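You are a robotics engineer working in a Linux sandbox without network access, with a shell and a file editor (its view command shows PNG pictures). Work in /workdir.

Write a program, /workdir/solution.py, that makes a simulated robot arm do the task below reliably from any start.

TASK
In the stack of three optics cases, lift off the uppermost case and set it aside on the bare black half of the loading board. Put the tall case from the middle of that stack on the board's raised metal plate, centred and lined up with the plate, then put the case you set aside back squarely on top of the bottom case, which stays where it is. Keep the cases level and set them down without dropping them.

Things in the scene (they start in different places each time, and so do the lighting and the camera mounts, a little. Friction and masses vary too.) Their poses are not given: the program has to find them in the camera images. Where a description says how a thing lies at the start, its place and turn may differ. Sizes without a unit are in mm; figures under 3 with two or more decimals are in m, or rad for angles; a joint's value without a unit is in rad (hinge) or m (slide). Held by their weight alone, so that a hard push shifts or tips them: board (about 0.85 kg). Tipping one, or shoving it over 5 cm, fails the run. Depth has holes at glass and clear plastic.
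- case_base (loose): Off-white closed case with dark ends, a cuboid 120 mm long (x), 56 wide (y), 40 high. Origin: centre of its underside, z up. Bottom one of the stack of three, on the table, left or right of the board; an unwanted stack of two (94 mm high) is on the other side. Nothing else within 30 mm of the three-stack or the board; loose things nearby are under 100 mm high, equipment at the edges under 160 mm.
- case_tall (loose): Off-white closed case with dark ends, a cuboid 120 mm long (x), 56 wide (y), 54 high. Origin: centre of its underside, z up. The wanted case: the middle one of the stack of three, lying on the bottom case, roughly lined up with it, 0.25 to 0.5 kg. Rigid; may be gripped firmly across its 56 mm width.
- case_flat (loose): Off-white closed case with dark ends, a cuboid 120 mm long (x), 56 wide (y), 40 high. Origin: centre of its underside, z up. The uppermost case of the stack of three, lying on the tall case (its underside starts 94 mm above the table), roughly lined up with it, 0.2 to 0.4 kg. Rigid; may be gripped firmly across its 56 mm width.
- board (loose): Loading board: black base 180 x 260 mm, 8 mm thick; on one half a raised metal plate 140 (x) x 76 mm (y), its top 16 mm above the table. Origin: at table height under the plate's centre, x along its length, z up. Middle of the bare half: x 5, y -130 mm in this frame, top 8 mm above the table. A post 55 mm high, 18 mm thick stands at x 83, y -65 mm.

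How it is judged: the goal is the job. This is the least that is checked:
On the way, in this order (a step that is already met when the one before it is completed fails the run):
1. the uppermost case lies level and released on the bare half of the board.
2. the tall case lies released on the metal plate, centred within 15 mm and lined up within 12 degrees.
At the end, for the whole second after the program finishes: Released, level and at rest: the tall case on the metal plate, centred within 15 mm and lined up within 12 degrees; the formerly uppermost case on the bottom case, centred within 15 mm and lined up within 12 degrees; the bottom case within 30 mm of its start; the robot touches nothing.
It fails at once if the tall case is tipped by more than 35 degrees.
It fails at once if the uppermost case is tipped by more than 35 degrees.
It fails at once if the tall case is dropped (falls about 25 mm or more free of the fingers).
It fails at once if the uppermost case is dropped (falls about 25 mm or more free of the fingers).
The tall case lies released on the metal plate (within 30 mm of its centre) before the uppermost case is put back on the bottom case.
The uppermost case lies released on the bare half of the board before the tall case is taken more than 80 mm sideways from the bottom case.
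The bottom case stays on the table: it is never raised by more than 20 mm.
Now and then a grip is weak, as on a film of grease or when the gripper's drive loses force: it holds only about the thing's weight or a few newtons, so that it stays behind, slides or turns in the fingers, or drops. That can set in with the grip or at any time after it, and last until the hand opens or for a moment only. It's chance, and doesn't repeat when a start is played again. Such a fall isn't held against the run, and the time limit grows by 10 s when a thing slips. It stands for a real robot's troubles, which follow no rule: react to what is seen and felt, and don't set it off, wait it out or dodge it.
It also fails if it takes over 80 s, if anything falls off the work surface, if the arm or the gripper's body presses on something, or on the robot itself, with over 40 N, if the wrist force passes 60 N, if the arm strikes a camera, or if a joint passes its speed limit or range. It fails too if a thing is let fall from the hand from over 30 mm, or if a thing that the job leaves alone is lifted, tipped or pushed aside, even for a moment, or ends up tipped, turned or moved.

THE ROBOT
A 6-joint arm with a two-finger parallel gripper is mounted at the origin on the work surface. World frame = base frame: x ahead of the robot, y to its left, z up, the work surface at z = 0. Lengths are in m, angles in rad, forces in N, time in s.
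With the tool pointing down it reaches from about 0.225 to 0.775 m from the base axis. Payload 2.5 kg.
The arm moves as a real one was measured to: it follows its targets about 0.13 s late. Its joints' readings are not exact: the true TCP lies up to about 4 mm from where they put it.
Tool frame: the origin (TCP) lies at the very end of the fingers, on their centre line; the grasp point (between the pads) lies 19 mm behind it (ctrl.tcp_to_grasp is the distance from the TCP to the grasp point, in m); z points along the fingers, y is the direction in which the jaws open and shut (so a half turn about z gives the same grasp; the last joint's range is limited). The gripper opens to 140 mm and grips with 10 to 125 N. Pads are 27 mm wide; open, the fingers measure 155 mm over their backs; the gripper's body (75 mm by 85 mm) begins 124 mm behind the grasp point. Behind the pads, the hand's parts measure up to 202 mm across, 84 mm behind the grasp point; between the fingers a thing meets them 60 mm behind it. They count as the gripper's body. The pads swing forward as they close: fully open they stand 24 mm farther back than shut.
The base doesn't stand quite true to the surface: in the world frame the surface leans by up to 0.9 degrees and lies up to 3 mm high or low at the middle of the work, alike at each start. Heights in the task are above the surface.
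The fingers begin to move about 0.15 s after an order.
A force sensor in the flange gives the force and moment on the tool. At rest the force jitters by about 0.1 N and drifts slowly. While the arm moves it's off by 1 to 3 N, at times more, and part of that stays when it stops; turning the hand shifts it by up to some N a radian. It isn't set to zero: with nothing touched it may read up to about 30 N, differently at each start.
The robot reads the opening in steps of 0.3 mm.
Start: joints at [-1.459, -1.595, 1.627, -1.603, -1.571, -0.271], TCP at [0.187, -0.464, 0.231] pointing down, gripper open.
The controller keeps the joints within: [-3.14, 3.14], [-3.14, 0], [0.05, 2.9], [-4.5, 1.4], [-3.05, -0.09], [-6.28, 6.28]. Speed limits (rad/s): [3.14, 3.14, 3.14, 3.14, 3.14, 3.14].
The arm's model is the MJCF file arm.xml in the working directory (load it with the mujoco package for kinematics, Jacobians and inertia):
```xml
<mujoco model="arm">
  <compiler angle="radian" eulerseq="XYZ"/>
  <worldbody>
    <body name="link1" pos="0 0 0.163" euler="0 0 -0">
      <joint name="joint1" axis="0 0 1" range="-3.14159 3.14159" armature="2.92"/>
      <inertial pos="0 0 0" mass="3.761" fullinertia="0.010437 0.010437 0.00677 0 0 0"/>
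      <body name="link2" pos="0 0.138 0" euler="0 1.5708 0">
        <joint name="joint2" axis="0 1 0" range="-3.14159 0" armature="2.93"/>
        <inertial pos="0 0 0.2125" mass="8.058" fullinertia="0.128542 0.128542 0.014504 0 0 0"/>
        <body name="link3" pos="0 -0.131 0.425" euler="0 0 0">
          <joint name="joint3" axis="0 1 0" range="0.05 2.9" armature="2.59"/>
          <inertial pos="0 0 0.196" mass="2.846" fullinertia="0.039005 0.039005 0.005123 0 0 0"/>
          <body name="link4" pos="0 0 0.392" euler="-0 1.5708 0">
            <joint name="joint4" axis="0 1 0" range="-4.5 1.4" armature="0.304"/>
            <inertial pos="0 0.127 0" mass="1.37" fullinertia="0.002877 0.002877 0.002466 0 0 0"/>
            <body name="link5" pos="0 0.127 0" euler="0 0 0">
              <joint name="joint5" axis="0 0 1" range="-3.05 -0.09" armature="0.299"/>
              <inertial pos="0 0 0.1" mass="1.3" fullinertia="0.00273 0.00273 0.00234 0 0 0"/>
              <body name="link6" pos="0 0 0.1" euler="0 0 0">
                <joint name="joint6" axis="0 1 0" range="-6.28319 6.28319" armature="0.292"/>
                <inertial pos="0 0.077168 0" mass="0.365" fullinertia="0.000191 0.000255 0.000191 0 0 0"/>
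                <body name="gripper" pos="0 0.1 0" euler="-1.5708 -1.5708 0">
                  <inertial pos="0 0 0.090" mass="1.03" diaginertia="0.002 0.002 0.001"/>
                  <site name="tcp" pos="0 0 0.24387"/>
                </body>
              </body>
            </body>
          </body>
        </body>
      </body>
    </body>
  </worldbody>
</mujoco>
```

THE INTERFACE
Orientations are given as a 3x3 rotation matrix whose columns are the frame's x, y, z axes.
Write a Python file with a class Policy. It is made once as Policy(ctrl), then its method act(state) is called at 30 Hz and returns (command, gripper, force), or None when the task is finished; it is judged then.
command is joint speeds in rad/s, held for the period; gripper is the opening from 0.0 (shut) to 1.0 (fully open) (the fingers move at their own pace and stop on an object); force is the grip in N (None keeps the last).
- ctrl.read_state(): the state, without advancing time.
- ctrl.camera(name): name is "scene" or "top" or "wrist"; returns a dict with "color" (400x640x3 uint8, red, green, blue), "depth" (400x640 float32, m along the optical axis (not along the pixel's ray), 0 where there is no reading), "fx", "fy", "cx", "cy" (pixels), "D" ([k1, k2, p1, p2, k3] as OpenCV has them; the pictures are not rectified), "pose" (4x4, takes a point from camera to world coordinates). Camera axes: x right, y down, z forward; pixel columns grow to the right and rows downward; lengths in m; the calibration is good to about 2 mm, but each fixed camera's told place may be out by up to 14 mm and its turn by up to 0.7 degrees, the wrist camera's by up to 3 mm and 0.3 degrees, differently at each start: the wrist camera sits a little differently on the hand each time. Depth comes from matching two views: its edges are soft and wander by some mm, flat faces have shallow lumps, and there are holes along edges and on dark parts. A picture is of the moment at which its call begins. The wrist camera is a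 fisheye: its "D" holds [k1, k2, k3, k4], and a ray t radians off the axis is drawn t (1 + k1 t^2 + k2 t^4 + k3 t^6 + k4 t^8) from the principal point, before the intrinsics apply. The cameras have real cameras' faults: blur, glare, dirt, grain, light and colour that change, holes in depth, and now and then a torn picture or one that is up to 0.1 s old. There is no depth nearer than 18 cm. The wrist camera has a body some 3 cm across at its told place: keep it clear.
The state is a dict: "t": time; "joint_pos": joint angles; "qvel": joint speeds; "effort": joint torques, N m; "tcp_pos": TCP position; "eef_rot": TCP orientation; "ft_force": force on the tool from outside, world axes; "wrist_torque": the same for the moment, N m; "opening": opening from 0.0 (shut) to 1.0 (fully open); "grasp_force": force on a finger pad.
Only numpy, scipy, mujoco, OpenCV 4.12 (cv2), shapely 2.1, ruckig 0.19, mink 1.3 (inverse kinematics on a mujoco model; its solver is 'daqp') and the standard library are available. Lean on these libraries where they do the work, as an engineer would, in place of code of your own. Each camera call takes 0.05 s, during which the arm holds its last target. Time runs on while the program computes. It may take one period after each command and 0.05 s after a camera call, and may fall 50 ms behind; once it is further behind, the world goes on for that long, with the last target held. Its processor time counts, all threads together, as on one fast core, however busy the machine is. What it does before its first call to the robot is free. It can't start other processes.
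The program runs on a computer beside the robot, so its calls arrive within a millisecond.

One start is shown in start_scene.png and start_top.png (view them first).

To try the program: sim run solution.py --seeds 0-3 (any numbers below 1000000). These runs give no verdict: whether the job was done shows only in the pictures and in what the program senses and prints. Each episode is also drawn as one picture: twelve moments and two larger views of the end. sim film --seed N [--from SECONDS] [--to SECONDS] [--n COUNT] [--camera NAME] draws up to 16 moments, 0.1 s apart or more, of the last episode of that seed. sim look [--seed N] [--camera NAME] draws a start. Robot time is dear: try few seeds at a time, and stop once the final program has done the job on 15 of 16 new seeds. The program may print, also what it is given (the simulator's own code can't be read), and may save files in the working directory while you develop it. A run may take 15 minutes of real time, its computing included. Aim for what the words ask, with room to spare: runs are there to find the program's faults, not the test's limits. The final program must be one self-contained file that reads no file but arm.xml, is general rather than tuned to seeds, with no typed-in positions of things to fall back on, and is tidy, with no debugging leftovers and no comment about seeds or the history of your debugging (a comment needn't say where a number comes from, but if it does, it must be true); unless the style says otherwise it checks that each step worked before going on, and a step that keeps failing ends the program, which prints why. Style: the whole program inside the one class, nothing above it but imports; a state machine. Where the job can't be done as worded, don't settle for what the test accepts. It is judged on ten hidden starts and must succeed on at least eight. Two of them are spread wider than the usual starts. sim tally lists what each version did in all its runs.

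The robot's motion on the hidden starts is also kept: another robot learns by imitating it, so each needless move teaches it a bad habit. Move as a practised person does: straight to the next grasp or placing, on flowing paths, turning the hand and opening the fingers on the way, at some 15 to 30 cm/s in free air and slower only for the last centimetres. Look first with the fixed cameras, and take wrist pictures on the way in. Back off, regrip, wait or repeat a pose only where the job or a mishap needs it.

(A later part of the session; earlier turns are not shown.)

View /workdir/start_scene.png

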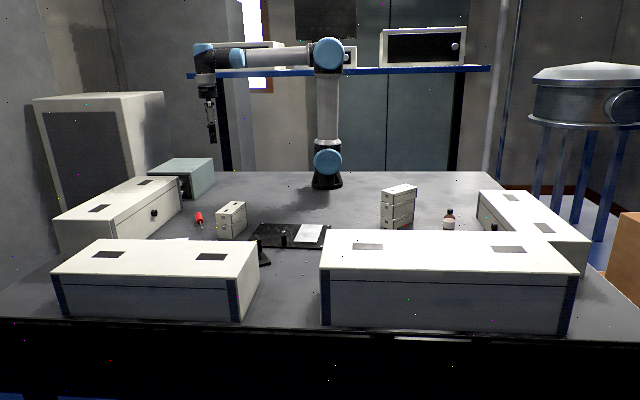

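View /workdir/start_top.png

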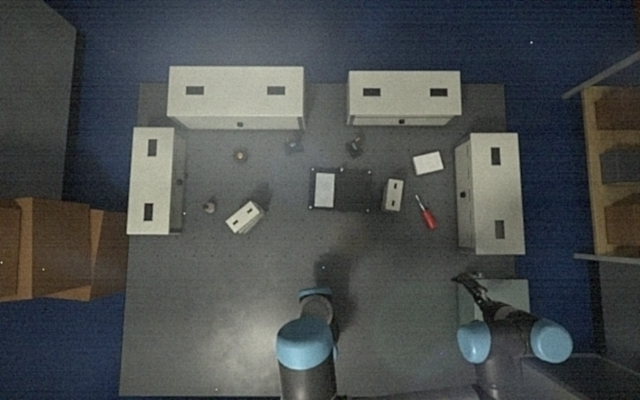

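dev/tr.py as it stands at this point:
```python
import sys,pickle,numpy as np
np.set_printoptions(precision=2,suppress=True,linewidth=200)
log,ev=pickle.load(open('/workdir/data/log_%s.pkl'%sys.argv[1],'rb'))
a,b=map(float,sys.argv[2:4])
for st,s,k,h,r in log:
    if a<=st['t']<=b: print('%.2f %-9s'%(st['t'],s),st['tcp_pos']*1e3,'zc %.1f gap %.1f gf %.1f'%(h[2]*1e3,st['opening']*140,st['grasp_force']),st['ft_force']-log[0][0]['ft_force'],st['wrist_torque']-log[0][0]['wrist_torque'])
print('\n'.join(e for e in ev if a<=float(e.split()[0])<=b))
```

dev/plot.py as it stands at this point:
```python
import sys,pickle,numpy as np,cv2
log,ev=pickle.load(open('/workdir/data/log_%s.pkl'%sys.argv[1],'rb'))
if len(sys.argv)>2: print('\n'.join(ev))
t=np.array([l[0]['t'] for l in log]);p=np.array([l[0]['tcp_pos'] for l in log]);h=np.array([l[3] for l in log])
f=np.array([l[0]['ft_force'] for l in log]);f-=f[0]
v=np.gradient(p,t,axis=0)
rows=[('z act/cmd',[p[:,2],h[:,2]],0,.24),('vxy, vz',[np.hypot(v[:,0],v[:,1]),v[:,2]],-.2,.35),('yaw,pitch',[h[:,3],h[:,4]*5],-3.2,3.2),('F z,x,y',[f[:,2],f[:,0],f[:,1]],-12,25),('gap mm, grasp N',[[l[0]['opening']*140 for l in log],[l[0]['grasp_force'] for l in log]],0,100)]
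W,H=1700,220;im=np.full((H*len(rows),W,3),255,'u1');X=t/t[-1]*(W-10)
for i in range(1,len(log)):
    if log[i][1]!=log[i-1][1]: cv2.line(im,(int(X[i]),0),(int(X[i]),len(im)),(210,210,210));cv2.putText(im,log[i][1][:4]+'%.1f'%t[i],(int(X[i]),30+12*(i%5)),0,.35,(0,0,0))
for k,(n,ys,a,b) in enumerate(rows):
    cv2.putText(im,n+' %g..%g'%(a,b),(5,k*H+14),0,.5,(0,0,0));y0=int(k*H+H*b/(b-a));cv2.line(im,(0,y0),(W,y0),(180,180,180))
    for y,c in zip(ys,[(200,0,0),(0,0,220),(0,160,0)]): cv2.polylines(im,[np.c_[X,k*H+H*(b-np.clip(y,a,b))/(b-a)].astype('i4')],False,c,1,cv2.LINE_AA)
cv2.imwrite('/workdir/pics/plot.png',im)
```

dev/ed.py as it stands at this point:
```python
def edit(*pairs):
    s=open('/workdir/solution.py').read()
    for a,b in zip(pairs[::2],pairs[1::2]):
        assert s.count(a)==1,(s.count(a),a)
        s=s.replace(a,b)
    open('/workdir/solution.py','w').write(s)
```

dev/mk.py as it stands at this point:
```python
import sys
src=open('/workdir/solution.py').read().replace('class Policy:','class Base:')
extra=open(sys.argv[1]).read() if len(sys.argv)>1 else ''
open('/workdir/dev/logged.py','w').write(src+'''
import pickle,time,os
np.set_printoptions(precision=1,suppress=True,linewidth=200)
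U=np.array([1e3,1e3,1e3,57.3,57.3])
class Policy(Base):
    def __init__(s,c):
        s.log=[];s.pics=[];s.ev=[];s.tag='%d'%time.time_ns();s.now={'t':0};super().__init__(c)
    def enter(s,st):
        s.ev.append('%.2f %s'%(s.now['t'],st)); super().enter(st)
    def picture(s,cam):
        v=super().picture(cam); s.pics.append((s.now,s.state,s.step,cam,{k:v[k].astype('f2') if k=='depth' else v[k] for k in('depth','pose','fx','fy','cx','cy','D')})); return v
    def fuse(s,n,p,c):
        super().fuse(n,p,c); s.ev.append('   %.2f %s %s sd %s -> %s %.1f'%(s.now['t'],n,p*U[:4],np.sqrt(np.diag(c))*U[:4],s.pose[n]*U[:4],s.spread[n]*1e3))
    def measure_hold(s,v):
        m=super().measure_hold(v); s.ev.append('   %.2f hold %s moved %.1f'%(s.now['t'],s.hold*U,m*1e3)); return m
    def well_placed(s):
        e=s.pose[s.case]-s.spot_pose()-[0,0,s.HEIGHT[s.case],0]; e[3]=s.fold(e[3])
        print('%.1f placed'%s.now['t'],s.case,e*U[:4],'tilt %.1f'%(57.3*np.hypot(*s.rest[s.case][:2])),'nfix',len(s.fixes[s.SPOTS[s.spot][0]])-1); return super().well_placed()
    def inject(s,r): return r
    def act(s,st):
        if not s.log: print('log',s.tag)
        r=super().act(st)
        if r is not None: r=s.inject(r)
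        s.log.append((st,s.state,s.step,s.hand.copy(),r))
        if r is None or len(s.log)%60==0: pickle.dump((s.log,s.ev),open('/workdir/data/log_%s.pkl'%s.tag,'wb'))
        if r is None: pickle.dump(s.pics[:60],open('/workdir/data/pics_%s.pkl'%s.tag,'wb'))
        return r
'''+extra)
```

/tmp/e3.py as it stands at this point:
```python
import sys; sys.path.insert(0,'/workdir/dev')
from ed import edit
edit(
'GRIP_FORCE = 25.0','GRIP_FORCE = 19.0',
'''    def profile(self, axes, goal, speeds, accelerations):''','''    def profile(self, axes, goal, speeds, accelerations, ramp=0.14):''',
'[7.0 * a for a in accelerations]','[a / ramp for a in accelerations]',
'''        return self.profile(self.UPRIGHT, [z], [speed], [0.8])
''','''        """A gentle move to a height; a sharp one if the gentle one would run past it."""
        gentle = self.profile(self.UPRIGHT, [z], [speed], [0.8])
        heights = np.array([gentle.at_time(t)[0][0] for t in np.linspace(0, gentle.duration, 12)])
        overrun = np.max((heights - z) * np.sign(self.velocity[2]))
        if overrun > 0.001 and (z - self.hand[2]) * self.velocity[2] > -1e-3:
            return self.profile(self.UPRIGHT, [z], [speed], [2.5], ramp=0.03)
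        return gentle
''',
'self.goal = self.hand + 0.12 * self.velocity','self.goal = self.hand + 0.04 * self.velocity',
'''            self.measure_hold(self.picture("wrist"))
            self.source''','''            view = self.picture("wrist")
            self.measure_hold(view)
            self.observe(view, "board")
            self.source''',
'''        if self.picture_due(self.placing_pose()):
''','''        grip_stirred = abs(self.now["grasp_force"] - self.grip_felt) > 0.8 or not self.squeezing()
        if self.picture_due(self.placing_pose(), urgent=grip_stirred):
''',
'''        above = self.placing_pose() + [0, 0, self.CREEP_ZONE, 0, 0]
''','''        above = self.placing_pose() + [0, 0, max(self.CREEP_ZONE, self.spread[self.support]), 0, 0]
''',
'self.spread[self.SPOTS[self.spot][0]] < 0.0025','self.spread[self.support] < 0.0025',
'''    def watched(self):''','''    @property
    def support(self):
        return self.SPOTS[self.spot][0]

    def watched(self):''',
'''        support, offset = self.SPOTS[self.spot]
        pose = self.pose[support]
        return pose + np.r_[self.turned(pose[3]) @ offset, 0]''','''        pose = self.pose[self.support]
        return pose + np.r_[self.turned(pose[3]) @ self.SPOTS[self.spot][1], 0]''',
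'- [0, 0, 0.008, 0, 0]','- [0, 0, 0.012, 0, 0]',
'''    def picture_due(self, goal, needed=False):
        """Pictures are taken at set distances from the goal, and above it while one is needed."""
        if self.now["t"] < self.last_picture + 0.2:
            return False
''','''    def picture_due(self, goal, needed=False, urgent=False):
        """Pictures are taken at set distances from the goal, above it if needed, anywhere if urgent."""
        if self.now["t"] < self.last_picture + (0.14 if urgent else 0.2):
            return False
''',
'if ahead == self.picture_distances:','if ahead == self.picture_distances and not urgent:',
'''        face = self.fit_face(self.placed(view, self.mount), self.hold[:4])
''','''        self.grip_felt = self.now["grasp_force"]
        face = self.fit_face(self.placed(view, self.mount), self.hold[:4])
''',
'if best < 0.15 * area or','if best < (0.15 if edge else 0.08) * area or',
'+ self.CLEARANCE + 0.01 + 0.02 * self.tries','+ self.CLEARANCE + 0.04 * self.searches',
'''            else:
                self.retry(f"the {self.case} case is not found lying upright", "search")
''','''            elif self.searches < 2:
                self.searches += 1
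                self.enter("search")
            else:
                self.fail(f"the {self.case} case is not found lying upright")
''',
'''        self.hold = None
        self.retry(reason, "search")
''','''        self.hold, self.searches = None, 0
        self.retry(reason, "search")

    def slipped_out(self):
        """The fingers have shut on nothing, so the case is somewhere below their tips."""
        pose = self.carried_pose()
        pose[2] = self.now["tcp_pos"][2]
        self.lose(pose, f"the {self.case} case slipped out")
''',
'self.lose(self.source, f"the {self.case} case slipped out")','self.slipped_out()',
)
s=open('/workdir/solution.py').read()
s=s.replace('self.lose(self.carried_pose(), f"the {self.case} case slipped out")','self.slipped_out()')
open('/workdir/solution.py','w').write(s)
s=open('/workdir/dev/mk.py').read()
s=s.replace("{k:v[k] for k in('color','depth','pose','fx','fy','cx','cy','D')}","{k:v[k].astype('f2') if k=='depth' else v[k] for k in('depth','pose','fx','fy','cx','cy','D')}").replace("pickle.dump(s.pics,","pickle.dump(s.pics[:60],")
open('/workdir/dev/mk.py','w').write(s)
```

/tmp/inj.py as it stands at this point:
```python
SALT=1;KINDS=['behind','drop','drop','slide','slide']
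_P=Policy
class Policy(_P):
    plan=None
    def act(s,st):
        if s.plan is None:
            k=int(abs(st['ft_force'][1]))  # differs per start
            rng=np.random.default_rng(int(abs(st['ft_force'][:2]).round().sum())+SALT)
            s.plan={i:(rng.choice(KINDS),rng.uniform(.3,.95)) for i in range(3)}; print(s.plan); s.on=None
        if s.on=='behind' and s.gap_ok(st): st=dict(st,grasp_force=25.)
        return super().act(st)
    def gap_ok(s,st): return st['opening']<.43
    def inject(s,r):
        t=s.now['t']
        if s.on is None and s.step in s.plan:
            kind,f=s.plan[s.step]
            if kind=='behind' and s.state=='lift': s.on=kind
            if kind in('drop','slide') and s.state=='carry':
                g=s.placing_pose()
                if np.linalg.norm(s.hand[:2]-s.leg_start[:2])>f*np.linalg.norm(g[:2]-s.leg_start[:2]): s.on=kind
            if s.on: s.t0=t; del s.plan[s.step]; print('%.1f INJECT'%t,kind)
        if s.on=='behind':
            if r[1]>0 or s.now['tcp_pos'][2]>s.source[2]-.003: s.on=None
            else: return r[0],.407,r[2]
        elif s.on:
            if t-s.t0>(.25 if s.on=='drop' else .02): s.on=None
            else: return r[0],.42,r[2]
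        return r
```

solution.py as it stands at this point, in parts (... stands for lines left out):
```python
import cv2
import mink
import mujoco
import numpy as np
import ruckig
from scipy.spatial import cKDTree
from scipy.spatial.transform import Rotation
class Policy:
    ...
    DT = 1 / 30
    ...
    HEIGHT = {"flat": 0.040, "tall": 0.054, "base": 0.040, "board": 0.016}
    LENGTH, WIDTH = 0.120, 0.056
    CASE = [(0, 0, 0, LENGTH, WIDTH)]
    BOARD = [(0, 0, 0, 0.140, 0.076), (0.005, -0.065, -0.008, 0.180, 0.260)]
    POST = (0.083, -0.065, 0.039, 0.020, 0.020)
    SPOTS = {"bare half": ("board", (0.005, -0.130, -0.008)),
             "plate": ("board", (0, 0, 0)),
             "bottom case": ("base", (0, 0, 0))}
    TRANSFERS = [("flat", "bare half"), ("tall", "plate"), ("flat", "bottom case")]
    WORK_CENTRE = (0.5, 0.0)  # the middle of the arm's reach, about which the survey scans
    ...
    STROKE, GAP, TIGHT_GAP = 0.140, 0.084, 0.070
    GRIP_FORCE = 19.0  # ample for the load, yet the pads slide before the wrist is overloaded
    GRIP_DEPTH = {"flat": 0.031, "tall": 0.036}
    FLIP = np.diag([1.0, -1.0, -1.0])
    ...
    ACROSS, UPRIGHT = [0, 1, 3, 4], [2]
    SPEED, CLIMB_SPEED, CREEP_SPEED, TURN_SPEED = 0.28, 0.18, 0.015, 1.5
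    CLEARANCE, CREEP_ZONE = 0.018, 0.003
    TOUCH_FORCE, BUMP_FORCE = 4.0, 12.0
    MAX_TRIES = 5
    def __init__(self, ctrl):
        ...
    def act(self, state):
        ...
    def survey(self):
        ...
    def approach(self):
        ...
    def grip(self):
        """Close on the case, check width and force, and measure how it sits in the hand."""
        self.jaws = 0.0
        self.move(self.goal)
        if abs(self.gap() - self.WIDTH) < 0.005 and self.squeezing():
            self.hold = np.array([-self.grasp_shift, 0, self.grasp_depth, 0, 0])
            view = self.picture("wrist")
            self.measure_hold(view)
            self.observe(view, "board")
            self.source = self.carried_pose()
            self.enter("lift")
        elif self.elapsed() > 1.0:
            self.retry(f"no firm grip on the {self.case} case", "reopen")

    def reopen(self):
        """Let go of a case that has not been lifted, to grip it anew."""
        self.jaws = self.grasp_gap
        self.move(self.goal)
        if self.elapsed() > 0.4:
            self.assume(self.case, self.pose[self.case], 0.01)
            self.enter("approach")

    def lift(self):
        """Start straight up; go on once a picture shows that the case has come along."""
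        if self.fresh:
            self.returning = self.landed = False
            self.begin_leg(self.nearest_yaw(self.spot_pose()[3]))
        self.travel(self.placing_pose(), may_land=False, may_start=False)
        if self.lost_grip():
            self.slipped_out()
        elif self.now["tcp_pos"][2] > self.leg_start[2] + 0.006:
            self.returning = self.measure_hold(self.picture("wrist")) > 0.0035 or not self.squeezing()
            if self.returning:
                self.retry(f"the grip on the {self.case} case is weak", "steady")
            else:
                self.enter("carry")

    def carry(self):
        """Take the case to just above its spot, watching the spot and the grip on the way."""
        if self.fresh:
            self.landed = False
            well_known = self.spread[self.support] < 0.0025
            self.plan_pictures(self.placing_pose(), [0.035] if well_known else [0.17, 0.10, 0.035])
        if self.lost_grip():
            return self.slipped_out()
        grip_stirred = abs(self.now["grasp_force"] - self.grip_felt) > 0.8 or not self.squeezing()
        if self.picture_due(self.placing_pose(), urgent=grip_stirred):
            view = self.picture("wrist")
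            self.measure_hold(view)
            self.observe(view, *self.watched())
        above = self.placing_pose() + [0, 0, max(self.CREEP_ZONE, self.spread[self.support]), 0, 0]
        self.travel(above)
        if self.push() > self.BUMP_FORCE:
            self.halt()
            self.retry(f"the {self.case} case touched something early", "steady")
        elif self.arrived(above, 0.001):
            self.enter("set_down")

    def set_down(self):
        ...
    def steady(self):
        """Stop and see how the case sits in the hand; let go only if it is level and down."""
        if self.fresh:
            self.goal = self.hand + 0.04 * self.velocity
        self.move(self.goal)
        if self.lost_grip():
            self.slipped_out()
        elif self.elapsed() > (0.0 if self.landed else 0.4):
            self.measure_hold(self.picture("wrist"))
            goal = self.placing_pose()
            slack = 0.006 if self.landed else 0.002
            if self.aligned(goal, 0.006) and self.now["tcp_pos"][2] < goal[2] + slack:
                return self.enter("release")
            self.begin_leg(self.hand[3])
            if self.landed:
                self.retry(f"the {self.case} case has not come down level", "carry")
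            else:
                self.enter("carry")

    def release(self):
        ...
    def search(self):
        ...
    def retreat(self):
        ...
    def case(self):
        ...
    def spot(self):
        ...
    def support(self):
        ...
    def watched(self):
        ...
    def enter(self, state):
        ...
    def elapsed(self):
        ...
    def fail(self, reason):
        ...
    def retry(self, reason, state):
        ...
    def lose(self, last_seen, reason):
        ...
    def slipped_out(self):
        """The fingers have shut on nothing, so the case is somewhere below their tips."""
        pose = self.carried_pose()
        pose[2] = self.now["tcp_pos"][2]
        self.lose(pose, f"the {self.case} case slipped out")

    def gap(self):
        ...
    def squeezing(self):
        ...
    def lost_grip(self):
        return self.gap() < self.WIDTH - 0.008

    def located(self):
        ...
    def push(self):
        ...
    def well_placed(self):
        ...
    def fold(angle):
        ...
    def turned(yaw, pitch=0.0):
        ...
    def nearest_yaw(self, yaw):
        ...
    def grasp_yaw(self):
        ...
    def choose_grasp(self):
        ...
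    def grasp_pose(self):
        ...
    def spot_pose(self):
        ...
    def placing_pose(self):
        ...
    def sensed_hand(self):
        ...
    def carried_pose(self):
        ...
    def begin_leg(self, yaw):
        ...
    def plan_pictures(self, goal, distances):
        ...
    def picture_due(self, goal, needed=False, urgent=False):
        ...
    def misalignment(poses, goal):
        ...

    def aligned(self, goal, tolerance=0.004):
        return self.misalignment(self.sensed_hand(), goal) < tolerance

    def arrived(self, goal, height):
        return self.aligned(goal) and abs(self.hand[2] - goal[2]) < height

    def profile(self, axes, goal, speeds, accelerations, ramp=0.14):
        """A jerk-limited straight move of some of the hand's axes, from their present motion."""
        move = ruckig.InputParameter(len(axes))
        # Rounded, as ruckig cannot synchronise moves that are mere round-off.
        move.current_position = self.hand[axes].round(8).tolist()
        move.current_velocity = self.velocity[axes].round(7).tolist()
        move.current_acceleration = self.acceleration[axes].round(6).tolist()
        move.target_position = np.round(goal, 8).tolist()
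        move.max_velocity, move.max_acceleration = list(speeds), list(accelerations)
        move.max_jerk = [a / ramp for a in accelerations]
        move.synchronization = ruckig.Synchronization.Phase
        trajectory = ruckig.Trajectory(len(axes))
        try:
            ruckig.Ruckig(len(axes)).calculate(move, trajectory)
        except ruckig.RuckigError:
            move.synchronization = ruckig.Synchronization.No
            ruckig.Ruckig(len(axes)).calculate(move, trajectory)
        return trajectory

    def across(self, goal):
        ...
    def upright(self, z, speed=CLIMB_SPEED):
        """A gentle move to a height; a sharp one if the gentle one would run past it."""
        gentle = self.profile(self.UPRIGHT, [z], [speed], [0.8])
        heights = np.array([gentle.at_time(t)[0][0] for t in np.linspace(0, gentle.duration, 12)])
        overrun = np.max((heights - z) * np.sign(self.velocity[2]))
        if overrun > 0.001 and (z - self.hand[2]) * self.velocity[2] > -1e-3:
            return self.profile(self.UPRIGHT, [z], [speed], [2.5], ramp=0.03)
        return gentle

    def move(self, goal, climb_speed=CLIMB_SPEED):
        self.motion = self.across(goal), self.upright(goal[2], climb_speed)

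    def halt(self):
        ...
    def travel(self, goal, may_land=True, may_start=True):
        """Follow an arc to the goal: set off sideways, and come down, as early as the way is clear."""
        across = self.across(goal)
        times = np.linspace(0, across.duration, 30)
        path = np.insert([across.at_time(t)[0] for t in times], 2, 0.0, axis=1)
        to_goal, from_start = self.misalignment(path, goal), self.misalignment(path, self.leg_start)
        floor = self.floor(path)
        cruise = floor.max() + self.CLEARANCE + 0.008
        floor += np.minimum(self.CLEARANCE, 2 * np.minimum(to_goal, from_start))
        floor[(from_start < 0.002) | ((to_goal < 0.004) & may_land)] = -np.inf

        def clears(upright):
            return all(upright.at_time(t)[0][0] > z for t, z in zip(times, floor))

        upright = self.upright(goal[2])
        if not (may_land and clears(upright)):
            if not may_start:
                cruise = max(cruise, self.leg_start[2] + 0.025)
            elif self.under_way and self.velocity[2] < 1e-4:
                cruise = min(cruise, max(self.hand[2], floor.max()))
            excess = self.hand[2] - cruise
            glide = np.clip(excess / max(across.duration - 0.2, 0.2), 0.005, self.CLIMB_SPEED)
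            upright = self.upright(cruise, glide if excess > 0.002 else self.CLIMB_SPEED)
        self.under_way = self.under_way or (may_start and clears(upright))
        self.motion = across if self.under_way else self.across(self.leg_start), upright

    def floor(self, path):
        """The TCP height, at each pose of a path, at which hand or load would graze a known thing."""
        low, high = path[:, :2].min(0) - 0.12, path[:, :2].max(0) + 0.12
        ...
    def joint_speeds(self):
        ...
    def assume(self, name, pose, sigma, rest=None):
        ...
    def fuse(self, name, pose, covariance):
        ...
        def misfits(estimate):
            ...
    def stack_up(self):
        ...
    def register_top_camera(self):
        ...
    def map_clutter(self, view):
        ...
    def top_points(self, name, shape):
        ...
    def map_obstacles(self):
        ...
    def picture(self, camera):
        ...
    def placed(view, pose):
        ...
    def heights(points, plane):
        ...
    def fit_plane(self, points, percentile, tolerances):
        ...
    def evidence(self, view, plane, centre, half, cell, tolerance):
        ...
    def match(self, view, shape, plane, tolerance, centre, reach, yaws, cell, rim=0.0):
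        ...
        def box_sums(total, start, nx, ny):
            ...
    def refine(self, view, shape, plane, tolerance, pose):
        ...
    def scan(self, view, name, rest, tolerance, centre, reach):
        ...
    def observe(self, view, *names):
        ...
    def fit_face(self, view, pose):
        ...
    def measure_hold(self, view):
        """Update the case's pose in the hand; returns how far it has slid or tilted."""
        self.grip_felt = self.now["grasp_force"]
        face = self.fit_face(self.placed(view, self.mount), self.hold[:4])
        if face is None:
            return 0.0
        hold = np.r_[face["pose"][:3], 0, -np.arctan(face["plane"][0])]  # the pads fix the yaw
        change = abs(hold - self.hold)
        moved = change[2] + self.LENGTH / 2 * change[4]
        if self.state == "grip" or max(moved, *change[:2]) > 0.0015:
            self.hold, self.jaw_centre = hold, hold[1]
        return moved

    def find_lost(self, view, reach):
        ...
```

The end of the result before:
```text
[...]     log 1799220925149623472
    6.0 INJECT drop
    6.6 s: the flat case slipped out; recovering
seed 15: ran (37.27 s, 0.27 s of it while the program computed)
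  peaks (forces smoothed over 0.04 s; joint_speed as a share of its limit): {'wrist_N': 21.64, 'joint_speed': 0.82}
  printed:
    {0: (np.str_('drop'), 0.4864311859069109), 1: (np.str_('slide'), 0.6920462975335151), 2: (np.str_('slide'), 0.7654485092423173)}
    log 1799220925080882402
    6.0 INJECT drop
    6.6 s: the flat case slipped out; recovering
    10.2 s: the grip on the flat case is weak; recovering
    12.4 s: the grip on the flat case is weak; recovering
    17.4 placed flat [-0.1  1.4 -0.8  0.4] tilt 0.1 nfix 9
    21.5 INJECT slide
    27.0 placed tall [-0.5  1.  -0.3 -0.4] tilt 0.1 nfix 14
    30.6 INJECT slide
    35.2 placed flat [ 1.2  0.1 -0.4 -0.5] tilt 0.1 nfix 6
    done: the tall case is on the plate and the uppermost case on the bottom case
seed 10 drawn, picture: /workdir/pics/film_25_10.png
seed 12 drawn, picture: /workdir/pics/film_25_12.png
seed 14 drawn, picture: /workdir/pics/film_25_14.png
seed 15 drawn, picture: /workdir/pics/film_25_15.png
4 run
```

```bash
cd /workdir; sed -i 's/len(s.log)%60==0/(len(s.log)%60==0 or s.tries and len(s.log)%4==0)/' dev/mk.py; python dev/tr.py 1799220925031714247 20.5 23 | cut -c1-130; python dev/tr.py 1799220925149623472 5.9 7| cut -c1-130; python dev/plot.py 1799220925080882402 v | grep -v board | head -90; sim film --seed 14 --from 5.9 --to 6.85 --n 9 --camera wrist; sim film --seed 12 --from 20.6 --to 22.66 --n 12 --camera wrist
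```

View /workdir/pics/plot.png

```text
20.52 grip      [441.03  60.82  19.98] zc 19.6 gap 65.7 gf 0.0 [ 1.05 -0.62  0.29] [-0.12 -0.08 -0.72]
20.55 grip      [441.06  60.82  19.83] zc 19.6 gap 57.4 gf 0.0 [ 0.87 -0.88 -0.12] [-0.13 -0.08 -0.72]
20.58 lift      [441.28  60.87  19.92] zc 19.7 gap 55.4 gf 20.6 [-1.31  0.15  9.23] [ 0.23  0.76 -0.71]
20.67 lift      [441.29  60.85  19.9 ] zc 19.9 gap 55.4 gf 25.0 [-1.33 -0.14  6.63] [ 0.15  0.62 -0.73]
20.70 lift      [441.29  60.86  19.9 ] zc 20.6 gap 55.4 gf 25.0 [-1.27 -0.21  6.08] [ 0.14  0.57 -0.72]
20.73 lift      [441.29  60.85  19.93] zc 21.9 gap 55.4 gf 25.0 [ 0.33 -0.21  3.19] [ 0.09  0.14 -0.72]
20.77 lift      [441.18  60.86  19.97] zc 24.0 gap 55.1 gf 25.0 [ 0.92 -0.91 -1.96] [-0.11 -0.13 -0.73]
20.80 lift      [440.96  60.86  20.18] zc 27.0 gap 56.4 gf 25.0 [ 0.55 -1.1  -1.25] [-0.14 -0.02 -0.72]
20.83 lift      [440.94  60.85  20.93] zc 30.9 gap 56.8 gf 25.0 [ 0.71 -1.15 -0.52] [-0.14 -0.08 -0.72]
20.87 lift      [440.92  60.84  22.26] zc 35.6 gap 57.1 gf 25.0 [ 0.57 -0.66 -0.71] [-0.13 -0.08 -0.73]
20.90 lift      [440.89  60.84  24.26] zc 40.7 gap 57.1 gf 25.0 [ 0.79 -0.94 -1.3 ] [-0.14 -0.07 -0.73]
20.93 steady    [440.86  60.84  26.98] zc 45.7 gap 57.1 gf 25.0 [-0.21  0.44 -1.06] [-0.14 -0.07 -0.72]
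21.02 steady    [441.24  60.79  35.47] zc 48.4 gap 57.1 gf 25.0 [1.25 0.12 0.7 ] [-0.14 -0.12 -0.72]
21.05 steady    [441.23  60.79  38.19] zc 48.5 gap 57.1 gf 25.0 [ 0.46 -1.19 -0.01] [-0.12 -0.07 -0.72]
21.08 steady    [441.15  60.81  41.03] zc 47.3 gap 57.1 gf 25.0 [ 0.55 -1.01  0.31] [-0.13 -0.05 -0.73]
21.12 steady    [441.26  60.79  43.67] zc 47.3 gap 57.1 gf 25.0 [ 0.23 -0.37  1.48] [-0.13 -0.05 -0.73]
21.15 steady    [441.42  60.77  45.5 ] zc 48.4 gap 57.1 gf 25.0 [ 0.04 -0.72  1.17] [-0.12 -0.08 -0.74]
21.18 steady    [441.45  60.77  46.45] zc 48.2 gap 57.1 gf 25.0 [ 0.69 -1.01  0.51] [-0.13 -0.08 -0.72]
21.22 steady    [441.33  60.79  46.99] zc 47.2 gap 57.1 gf 25.0 [ 0.43 -1.05 -0.03] [-0.12 -0.06 -0.73]
21.25 steady    [441.25  60.8   47.44] zc 47.5 gap 57.1 gf 25.0 [ 0.42 -1.6   0.32] [-0.13 -0.06 -0.73]
21.28 steady    [441.27  60.79  47.66] zc 48.8 gap 57.1 gf 25.0 [ 0.75 -1.34  0.22] [-0.13 -0.07 -0.73]
21.32 steady    [441.25  60.8   47.64] zc 48.6 gap 57.1 gf 25.0 [ 0.55 -1.19 -0.22] [-0.14 -0.08 -0.73]
21.35 release   [441.12  60.81  47.71] zc 47.3 gap 57.1 gf 25.0 [ 0.72 -0.89 -0.1 ] [-0.14 -0.06 -0.73]
21.43 release   [441.15  60.81  48.33] zc 47.3 gap 57.1 gf 0.0 [ 0.87 -0.78  0.13] [-0.13 -0.06 -0.73]
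21.47 release   [441.24  60.79  48.35] zc 48.4 gap 57.1 gf 0.0 [ 0.92 -1.33  0.29] [-0.14 -0.08 -0.72]
21.50 release   [441.22  60.8   48.09] zc 48.3 gap 57.1 gf 0.0 [ 0.85 -1.26 -0.5 ] [-0.13 -0.07 -0.73]
21.53 release   [441.12  60.81  47.92] zc 47.2 gap 57.1 gf 0.0 [ 0.7  -1.2  -0.67] [-0.13 -0.06 -0.73]
21.57 release   [441.09  60.82  47.97] zc 47.5 gap 59.4 gf 0.0 [ 0.58 -1.29 -0.23] [-0.13 -0.04 -0.74]
21.60 approach  [441.15  60.81  47.97] zc 49.1 gap 67.0 gf 0.0 [ 0.43 -1.33  0.17] [-0.13 -0.08 -0.73]
21.68 approach  [441.13  60.81  47.67] zc 49.7 gap 83.5 gf 0.0 [ 0.61 -1.78 -0.06] [-0.11 -0.08 -0.73]
21.72 approach  [441.03  60.82  47.76] zc 48.7 gap 83.8 gf 0.0 [ 0.42 -1.37 -0.4 ] [-0.11 -0.07 -0.73]
21.75 approach  [441.04  60.83  48.17] zc 44.9 gap 84.1 gf 0.0 [ 0.5  -1.37 -0.21] [-0.13 -0.06 -0.73]
21.78 approach  [441.17  60.83  48.57] zc 39.2 gap 84.1 gf 0.0 [ 0.21 -1.28  1.06] [-0.14 -0.06 -0.72]
21.82 approach  [441.45  60.82  48.33] zc 33.2 gap 84.1 gf 0.0 [ 0.48 -1.24  2.02] [-0.12 -0.07 -0.72]
21.85 approach  [441.64  60.83  46.69] zc 27.2 gap 84.1 gf 0.0 [ 0.71 -1.    2.35] [-0.13 -0.07 -0.71]
21.88 approach  [441.89  60.81  43.75] zc 22.3 gap 84.1 gf 0.0 [ 1.32 -0.83  1.79] [-0.13 -0.08 -0.72]
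21.92 approach  [442.    60.81  39.6 ] zc 20.1 gap 84.1 gf 0.0 [ 1.73 -0.53  1.35] [-0.13 -0.08 -0.72]
   20.58 hold [ 0.3  2.2 31.   0.   0.5] moved 0.6
   20.58 board [450.3 193.8  20.2 353.2] sd [2.7 2.9 2.7 1.5] -> [450.4 194.6  19.6 353.2] 0.8
20.58 lift
   20.93 hold [ 0.4  1.8 24.   0.   0.4] moved 7.1
20.93 steady
   21.35 hold [0.5 1.7 3.3 0.  0.6] moved 20.8
21.35 release
   21.35 flat [441.8  62.4  51.   -7. ] sd [10.  10.  10.   9.6] -> [441.8  62.4  51.   -7. ] 10.0
   21.60 board [450.4 194.4  20.1 353.2] sd [2.7 2.7 2.7 1.5] -> [450.4 194.6  19.6 353.2] 0.8
   21.60 flat [442.   62.6  50.9  -7.8] sd [2.5 2.5 2.5 2.4] -> [442.   62.6  50.9  -7.8] 2.5
21.60 approach
5.92 carry     [549.05 113.42 116.28] zc 104.6 gap 55.4 gf 19.5 [ 0.27 -0.44 -4.59] [-0.26 -0.25  0.29]
5.95 carry     [552.81 109.12 114.  ] zc 100.7 gap 55.4 gf 19.5 [-3.09  1.95 -2.6 ] [0.24 0.14 0.31]
5.98 carry     [557.11 104.57 111.62] zc 96.9 gap 55.4 gf 19.5 [-1.65  2.08 -2.14] [0.32 0.17 0.3 ]
6.02 carry     [562.06  99.3  108.81] zc 93.0 gap 55.4 gf 19.5 [-2.49  1.28 -0.75] [0.28 0.13 0.29]
6.05 carry     [567.47  93.46 105.59] zc 89.1 gap 55.4 gf 19.5 [-0.55 -0.   -1.23] [0.24 0.08 0.3 ]
6.08 carry     [573.17  87.23 102.1 ] zc 85.0 gap 55.4 gf 19.5 [ 0.43  2.09 -2.22] [0.2  0.05 0.29]
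6.12 carry     [579.06  80.77  98.43] zc 80.5 gap 55.4 gf 19.5 [-1.56  1.71 -3.42] [0.17 0.03 0.3 ]
6.15 carry     [585.06  74.18  94.64] zc 75.9 gap 55.4 gf 19.5 [-0.87  1.55 -3.78] [0.16 0.03 0.29]
6.23 carry     [598.47  59.07  85.56] zc 73.2 gap 58.7 gf 0.0 [ 2.3  -0.92 -2.44] [-0.16 -0.18  0.3 ]
6.27 carry     [602.24  54.86  82.83] zc 72.7 gap 58.7 gf 0.0 [-1.47  3.19 -0.21] [0.2  0.07 0.29]
6.30 carry     [606.49  50.42  80.18] zc 73.8 gap 58.7 gf 0.0 [-1.74  1.85 -1.02] [0.25 0.08 0.29]
6.38 carry     [617.41  38.6   74.97] zc 74.4 gap 58.7 gf 0.0 [ 0.79 -0.26 -1.86] [-0.07 -0.15  0.29]
6.42 carry     [620.58  35.11  73.99] zc 73.5 gap 58.7 gf 0.0 [-0.86  1.75 -0.88] [0.18 0.08 0.3 ]
6.45 carry     [624.21  31.47  73.75] zc 70.1 gap 58.7 gf 0.0 [-0.1   2.86 -0.41] [0.22 0.07 0.3 ]
6.53 carry     [633.59  22.19  73.76] zc 64.4 gap 52.8 gf 0.0 [1.71 1.14 0.15] [-0.04 -0.13  0.29]
6.57 search    [636.27  19.59  73.29] zc 58.4 gap 44.9 gf 0.0 [-0.29  1.    1.71] [0.15 0.02 0.29]
6.60 search    [639.03  17.03  71.83] zc 52.7 gap 36.3 gf 0.0 [-1.09  0.92  2.17] [0.16 0.01 0.29]
6.63 search    [641.82  14.39  69.01] zc 47.3 gap 28.0 gf 0.0 [0.61 1.67 0.64] [ 0.12 -0.04  0.29]
6.67 search    [644.36  11.87  64.97] zc 42.6 gap 19.8 gf 0.0 [1.09 1.96 2.46] [ 0.07 -0.07  0.29]
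6.70 search    [646.46   9.67  60.17] zc 38.8 gap 11.5 gf 0.0 [0.65 1.8  1.28] [ 0.06 -0.09  0.29]
6.73 search    [648.07   7.94  55.08] zc 35.8 gap 9.6 gf 0.0 [ 0.23  1.28 -0.14] [ 0.04 -0.11  0.29]
6.77 search    [649.06   6.79  50.03] zc 33.7 gap 17.2 gf 0.0 [-0.19  1.39 -0.48] [ 0.03 -0.11  0.3 ]
6.80 search    [649.56   6.2   45.48] zc 32.5 gap 25.4 gf 3.4 [0.41 0.08 2.27] [0.01 0.05 0.29]
6.83 search    [650.72   6.02  43.82] zc 32.2 gap 27.7 gf 40.8 [-17.37   4.5   80.92] [0.65 6.39 0.17]
   6.15 hold [ 0.4  0.6 30.6  0.  -0.4] moved 0.2
   6.15 board [628.9 131.2  15.1   7.9] sd [4.3 4.7 3.2 1.1] -> [627.3 132.6  15.6   7.9] 2.7
   6.30 hold [ 0.4  0.6 30.6  0.  -0.4] moved 0.0
   6.30 board [629.  130.9  15.1   7.9] sd [3.8 3.7 2.7 1.2] -> [627.7 132.2  15.5   7.9] 2.3
   6.45 hold [ 0.4  0.6 30.6  0.  -0.4] moved 0.0
   6.45 board [629.6 130.7  15.1   7.9] sd [3.7 3.3 2.3 1.3] -> [628.1 131.8  15.3   7.9] 2.0
   6.57 flat [ 635.8   18.9   73.3 -169.1] sd [20.  20.  20.  19.1] -> [ 635.8   18.9   73.3 -169.1] 20.0
   6.57 board [628.1 131.8  15.3   7.9] sd [6.  6.  6.  5.7] -> [628.1 131.8  15.3   7.9] 6.0
   6.57 base [437.3 233.3  41.2  31.6] sd [8.  8.  8.  7.6] -> [437.3 233.3  41.2  31.6] 8.0
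6.57 search
0.00 survey
   0.00 flat [621.3 296.3 141.3 114.6] sd [20.  20.  20.  19.1] -> [621.3 296.3 141.3 114.6] 20.0
   0.00 tall [621.3 296.3 101.3 114.6] sd [8.  8.  8.  7.6] -> [621.3 296.3 101.3 114.6] 8.0
   0.00 base [621.3 296.3  47.3 114.6] sd [8.  8.  8.  7.6] -> [621.3 296.3  47.3 114.6] 8.0
0.00 approach
   2.97 flat [620.9 291.4 136.  111.3] sd [5.9 8.8 4.3 6.3] -> [620.7 292.2 136.2 111.6] 8.1
   3.45 flat [618.5 292.5 135.7 111.9] sd [2.9 6.7 2.8 2.2] -> [619.  292.8 135.8 112. ] 5.1
   3.80 flat [617.9 291.5 135.6 112.1] sd [2.7 5.3 1.9 2. ] -> [618.5 292.4 135.6 112.1] 3.6
   3.80 tall [618.5 292.4  95.6 112.1] sd [8.  8.  8.  7.6] -> [618.5 292.4  95.6 112.1] 8.0
   3.80 base [618.5 292.4  41.6 112.1] sd [8.  8.  8.  7.6] -> [618.5 292.4  41.6 112.1] 8.0
4.45 grip
   4.75 hold [-1.7  4.4 30.1  0.  -0.4] moved 1.3
4.75 lift
   5.10 hold [-1.7  4.4 30.1  0.  -0.4] moved 0.1
5.10 carry
   6.22 hold [-1.7  4.4 30.1  0.  -0.4] moved 0.1
   6.37 hold [-1.7  4.4 30.1  0.  -0.4] moved 0.0
   6.52 hold [-1.7  4.4 30.1  0.  -0.4] moved 0.0
   6.60 flat [613.6  28.2 114.1 151.4] sd [20.  20.  20.  19.1] -> [613.6  28.2 114.1 151.4] 20.0
   6.60 base [618.5 292.4  41.6 112.1] sd [8.  8.  8.  7.6] -> [618.5 292.4  41.6 112.1] 8.0
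6.60 search
   8.00 flat [521.6 -48.9  49.  135.6] sd [10.  10.  10.   9.6] -> [521.6 -48.9  49.  135.6] 10.0
8.00 approach
   8.62 flat [520.4 -50.2  49.  135.6] sd [4.5 3.  2.9 1.8] -> [520.7 -50.   49.1 135.6] 4.4
   8.87 flat [518.6 -50.2  48.9 135.6] sd [2.7 2.5 1.7 1.6] -> [519.2 -50.1  48.9 135.6] 2.6
9.55 grip
   9.85 hold [ 0.3  5.  30.9  0.  -0.4] moved 0.4
9.85 lift
   10.20 hold [ 0.3  4.2 29.5  0.  -5.8] moved 7.1
10.20 steady
   10.62 hold [ 0.   4.4 27.7  0.  -5.8] moved 1.9
10.62 carry
10.90 set_down
11.23 steady
   11.27 hold [ 0.   4.4 27.7  0.  -5.8] moved 0.1
11.27 release
   11.27 flat [519.3 -50.7  49.4 135.6] sd [10.  10.  10.   9.6] -> [519.3 -50.7  49.4 135.6] 10.0
   11.55 flat [515.  -49.   48.8 134.9] sd [2.5 2.5 2.5 2.4] -> [515.  -49.   48.8 134.9] 2.5
11.55 approach
11.80 grip
   12.10 hold [ 1.3  4.9 30.9  0.  -0.6] moved 0.7
12.10 lift
   12.45 hold [ 1.4  4.3 26.9  0.  -3.6] moved 7.2
12.45 steady
   12.87 hold [ 1.4  4.3 26.9  0.  -3.6] moved 0.0
12.87 carry
13.15 set_down
13.52 steady
   13.55 hold [ 1.4  4.3 26.9  0.  -3.6] moved 0.1
13.55 release
   13.55 flat [514.2 -48.7  49.6 134.9] sd [10.  10.  10.   9.6] -> [514.2 -48.7  49.6 134.9] 10.0
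   13.83 flat [513.9 -49.   49.7 133.2] sd [2.5 2.5 2.5 2.4] -> [513.9 -49.   49.7 133.2] 2.5
13.83 approach
14.92 grip
   15.22 hold [ 3.4  4.6 29.2  0.   4.1] moved 6.0
15.22 lift
   15.57 hold [ 3.4  4.6 29.2  0.   4.1] moved 0.3
15.57 carry
   16.35 hold [ 3.4  4.6 29.2  0.   4.1] moved 0.3
16.73 set_down
17.13 steady
   17.17 hold [ 3.4  4.6 29.2  0.   4.1] moved 0.3
17.17 release
   17.17 flat [611.9 -74.6  49.7 168.9] sd [10.  10.  10.   9.6] -> [611.9 -74.6  49.7 168.9] 10.0
   17.42 flat [612.1 -73.2  48.6 169.4] sd [2.5 2.5 2.5 2.4] -> [612.1 -73.2  48.6 169.4] 2.5
17.42 approach
   18.50 tall [623.7 284.4  95.7 113. ] sd [5.  7.  4.2 2.7] -> [623.1 287.2  95.7 112.8] 5.7
   18.98 tall [621.5 285.9  95.6 114. ] sd [2.9 6.3 2.6 2. ] -> [622.  286.7  95.6 113.6] 4.2
   19.30 tall [619.6 287.1  95.5 113. ] sd [1.9 5.3 1.7 1.9] -> [620.5 286.5  95.5 113.4] 3.3
19.95 grip
   20.25 hold [ 2.3  4.4 35.4  0.  -0.3] moved 0.9
20.25 lift
   20.60 hold [ 2.3  4.4 35.4  0.  -0.3] moved 0.1
20.60 carry
   21.68 hold [ 2.3  4.4 35.4  0.  -0.3] moved 0.1
   21.68 base [622.5 289.6  41.6 114.5] sd [5.1 6.3 3.3 2.4] -> [622.  290.1  41.6 114.4] 5.5
   21.83 hold [ 2.7  4.5 24.6  0.  -0.2] moved 10.9
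   21.83 base [623.2 289.1  41.5 114.5] sd [4.7 4.7 3.6 2.4] -> [622.5 289.6  41.6 114.4] 3.9
26.28 set_down
26.72 steady
   26.75 hold [ 2.7  4.5 24.6  0.  -0.2] moved 0.3
26.75 release
   26.75 tall [633.1  54.3  70.8 169.1] sd [10.  10.  10.   9.6] -> [633.1  54.3  70.8 169.1] 10.0
   27.03 tall [632.9  55.2  70.9 168.7] sd [2.5 2.5 2.5 2.4] -> [632.9  55.2  70.9 168.7] 2.5
27.03 approach
   28.02 flat [611.7 -71.5  48.6 169.7] sd [2.1 4.8 1.7 1.6] -> [611.7 -72.8  48.6 169.6] 2.2
28.60 grip
   28.90 hold [ 0.4  4.4 30.9  0.  -0.3] moved 0.4
28.90 lift
   29.25 hold [ 0.4  4.4 30.9  0.  -0.3] moved 0.2
picture: /workdir/pics/part_1_14.png
picture: /workdir/pics/part_2_12.png
```

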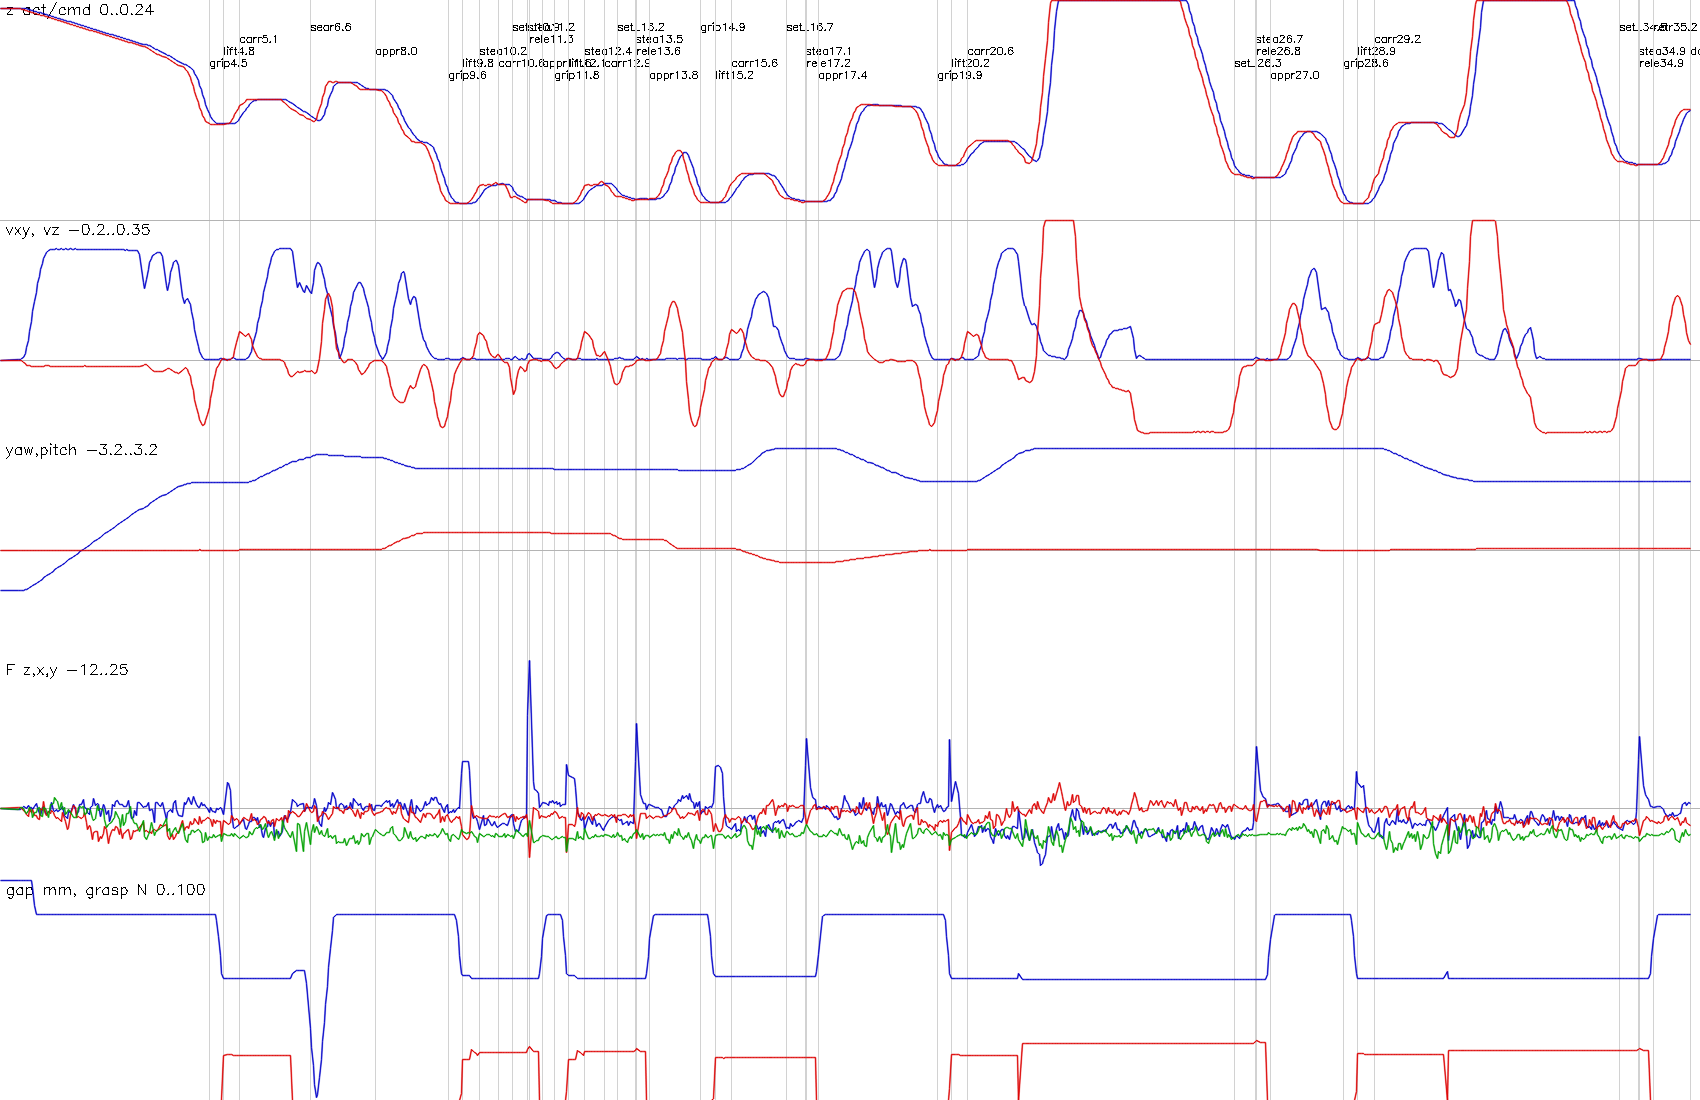

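```bash
cd /workdir; cat > /tmp/e4.py <<'E'
import sys; sys.path.insert(0,'/workdir/dev')
from ed import edit
edit(
'''speeds, accelerations, ramp=0.14):''','''speeds, accelerations):''',
'[a / ramp for a in accelerations]','[7.0 * a for a in accelerations]',
'''        """A gentle move to a height; a sharp one if the gentle one would run past it."""
        gentle = self.profile(self.UPRIGHT, [z], [speed], [0.8])
        heights = np.array([gentle.at_time(t)[0][0] for t in np.linspace(0, gentle.duration, 12)])
        overrun = np.max((heights - z) * np.sign(self.velocity[2]))
        if overrun > 0.001 and (z - self.hand[2]) * self.velocity[2] > -1e-3:
            return self.profile(self.UPRIGHT, [z], [speed], [2.5], ramp=0.03)
        return gentle
''','''        return self.profile(self.UPRIGHT, [z], [speed], [0.8])

    def rise_or_sink(self, z, speed):
        """The move to a height; a descent that could not stop there in time is first cut short."""
        upright = self.upright(z, speed)
        lowest = min(upright.at_time(t)[0][0] for t in np.linspace(0, upright.duration, 16))
        if lowest < min(z, self.hand[2]) - 0.0015:
            self.velocity[2] *= 0.3
            self.acceleration[2] = 0.0
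            return self.upright(z, speed)
        return upright
''',
'self.motion = self.across(goal), self.upright(goal[2], climb_speed)','self.motion = self.across(goal), self.rise_or_sink(goal[2], climb_speed)',
'''        upright = self.upright(goal[2])
        if not (may_land and clears(upright)):
            if not may_start:
                cruise = max(cruise, self.leg_start[2] + 0.025)
            elif self.under_way and self.velocity[2] < 1e-4:
                cruise = min(cruise, max(self.hand[2], floor.max()))
            excess = self.hand[2] - cruise
            glide = np.clip(excess / max(across.duration - 0.2, 0.2), 0.005, self.CLIMB_SPEED)
            upright = self.upright(cruise, glide if excess > 0.002 else self.CLIMB_SPEED)
''','''        height, speed = cruise, self.CLIMB_SPEED
        if may_land and clears(self.upright(goal[2])):
            height = goal[2]
        elif not may_start:
            height = max(cruise, self.leg_start[2] + 0.025)
        elif self.hand[2] > cruise + 0.002:
            speed = np.clip((self.hand[2] - cruise) / max(across.duration - 0.2, 0.2), 0.005, speed)
        elif self.under_way and self.velocity[2] < 1e-4:
            height = max(self.hand[2], floor.max() + 0.001)
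        upright = self.rise_or_sink(height, speed)
''',
'''            self.goal = self.hand + 0.04 * self.velocity
''','''            self.velocity[2] = self.acceleration[2] = 0.0
            self.goal = self.hand.copy()
''',
'''        if self.lost_grip():
            return self.slipped_out()
        grip_stirred''','''        grip_stirred''',
'''            self.observe(view, *self.watched())
        above''','''            self.observe(view, *self.watched())
        if self.lost_grip():
            return self.slipped_out()
        above''',
'''        self.move(self.goal)
        if self.lost_grip():
            self.slipped_out()
        elif self.elapsed() > (0.0 if self.landed else 0.4):
            self.measure_hold(self.picture("wrist"))
            goal''','''        self.move(self.goal)
        still = self.elapsed() > (0.0 if self.landed else 0.35)
        if still:
            self.measure_hold(self.picture("wrist"))
        if self.lost_grip():
            self.slipped_out()
        elif still:
            goal''',
'''        return self.gap() < self.WIDTH - 0.008''','''        return self.gap() < self.WIDTH - 0.008 or (self.hand_looks_empty and not self.squeezing())''',
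'''        """The fingers have shut on nothing, so the case is somewhere below their tips."""
        pose = self.carried_pose()
        pose[2] = self.now["tcp_pos"][2]
''','''        """The case is now somewhere below the fingertips, so they must not sink any further."""
        pose = self.carried_pose()
        pose[2] = self.now["tcp_pos"][2]
        self.hand[2] = max(self.hand[2], pose[2])
        self.velocity[2] = self.acceleration[2] = 0.0
''',
'''returns how far it has slid or tilted."""
        self.grip_felt = self.now["grasp_force"]
        face = self.fit_face(self.placed(view, self.mount), self.hold[:4])
''','''returns how far it has slid."""
        view = self.placed(view, self.mount)
        below_tips = self.evidence(view, np.zeros(3), self.hold[:2] + [0.02, 0], 10, 0.002, 0.002) < 0
        self.hand_looks_empty = below_tips.mean() > 0.5
        self.grip_felt = self.now["grasp_force"]
        face = self.fit_face(view, self.hold[:4])
''',
'''        moved = change[2] + self.LENGTH / 2 * change[4]
        if self.state == "grip" or max(moved, *change[:2]) > 0.0015:
            self.hold, self.jaw_centre = hold, hold[1]
        return moved
''','''        if self.state == "grip" or max(*change[:3], self.LENGTH / 2 * change[4]) > 0.0015:
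            self.hold, self.jaw_centre = hold, hold[1]
        return change[2]
''',
'if abs(self.gap() - self.WIDTH) < 0.005 and','if -0.002 < self.gap() - self.WIDTH < 0.005 and',
'> 0.0035 or not','> 0.003 or not',
)
E
python /tmp/e4.py; (echo "SALT=1;KINDS=['behind','drop','drop','slide','slide']"; cat dev/inj.py) > /tmp/inj.py; python dev/mk.py /tmp/inj.py; sim run dev/logged.py --seeds 12,14,15,16
```

```text
seed 12: ran (9.47 s, 0.8 s of it while the program computed)
  peaks (forces smoothed over 0.04 s; joint_speed as a share of its limit): {'wrist_N': 3.74, 'joint_speed': 0.29}
  printed:
    {0: (np.str_('drop'), 0.3439908705350615), 1: (np.str_('slide'), 0.7372750291652366), 2: (np.str_('behind'), 0.7403280550102287)}
    log 1799221047993194676
    4.4 INJECT drop
    4.8 s: the flat case slipped out; recovering
    giving up: the flat case is not found lying upright
seed 14: ran (24.53 s, 0.83 s of it while the program computed)
  peaks (forces smoothed over 0.04 s; joint_speed as a share of its limit): {'wrist_N': 6.94, 'joint_speed': 0.43}
  printed:
    {0: (np.str_('drop'), 0.6938005692211291), 1: (np.str_('slide'), 0.7613707737654762), 2: (np.str_('drop'), 0.7099643703180377)}
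    log 1799221048072723493
    6.0 INJECT drop
    6.3 s: the flat case slipped out; recovering
    10.9 placed flat [-0.3  0.4 -0.7 -0.4] tilt 0.1 nfix 3
    14.9 INJECT slide
    16.5 placed tall [ 0.4  0.8 -0.1 -0.5] tilt 0.1 nfix 11
    19.9 INJECT drop
    20.2 s: the flat case slipped out; recovering
    giving up: the flat case is not found lying upright
seed 15: ran (25.43 s, 0.25 s of it while the program computed)
  peaks (forces smoothed over 0.04 s; joint_speed as a share of its limit): {'wrist_N': 10.47, 'joint_speed': 0.45}
  printed:
    {0: (np.str_('drop'), 0.4864311859069109), 1: (np.str_('slide'), 0.6920462975335151), 2: (np.str_('slide'), 0.7654485092423173)}
    log 1799221048158638664
    6.0 INJECT drop
    6.3 s: the flat case slipped out; recovering
    12.1 placed flat [-0.9  0.7 -0.6 -0. ] tilt 0.1 nfix 5
    16.2 INJECT slide
    18.1 placed tall [ 0.   0.6 -0.4 -0.4] tilt 0.1 nfix 10
    21.7 INJECT slide
    23.4 placed flat [ 1.   0.  -0.4 -0.6] tilt 0.1 nfix 6
    done: the tall case is on the plate and the uppermost case on the bottom case
seed 16: stopped at 6.95 s: the force at the wrist passed 60 N (6.95 s, 0.22 s of it while the program computed)
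  peaks (forces smoothed over 0.04 s; joint_speed as a share of its limit): {'wrist_N': 65.69, 'joint_speed': 0.43}
  printed:
    {0: (np.str_('behind'), 0.5346153334422667), 1: (np.str_('slide'), 0.7567805486283357), 2: (np.str_('drop'), 0.716856362512307)}
    log 1799221048200724305
    3.4 INJECT behind
    4.4 s: the flat case slipped out; recovering
    6.9 s: the fingers bumped on the way to the flat case; recovering
seed 12 drawn, picture: /workdir/pics/film_29_12.png
seed 14 drawn, picture: /workdir/pics/film_29_14.png
seed 15 drawn, picture: /workdir/pics/film_29_15.png
seed 16 drawn, picture: /workdir/pics/film_29_16.png
4 run
```

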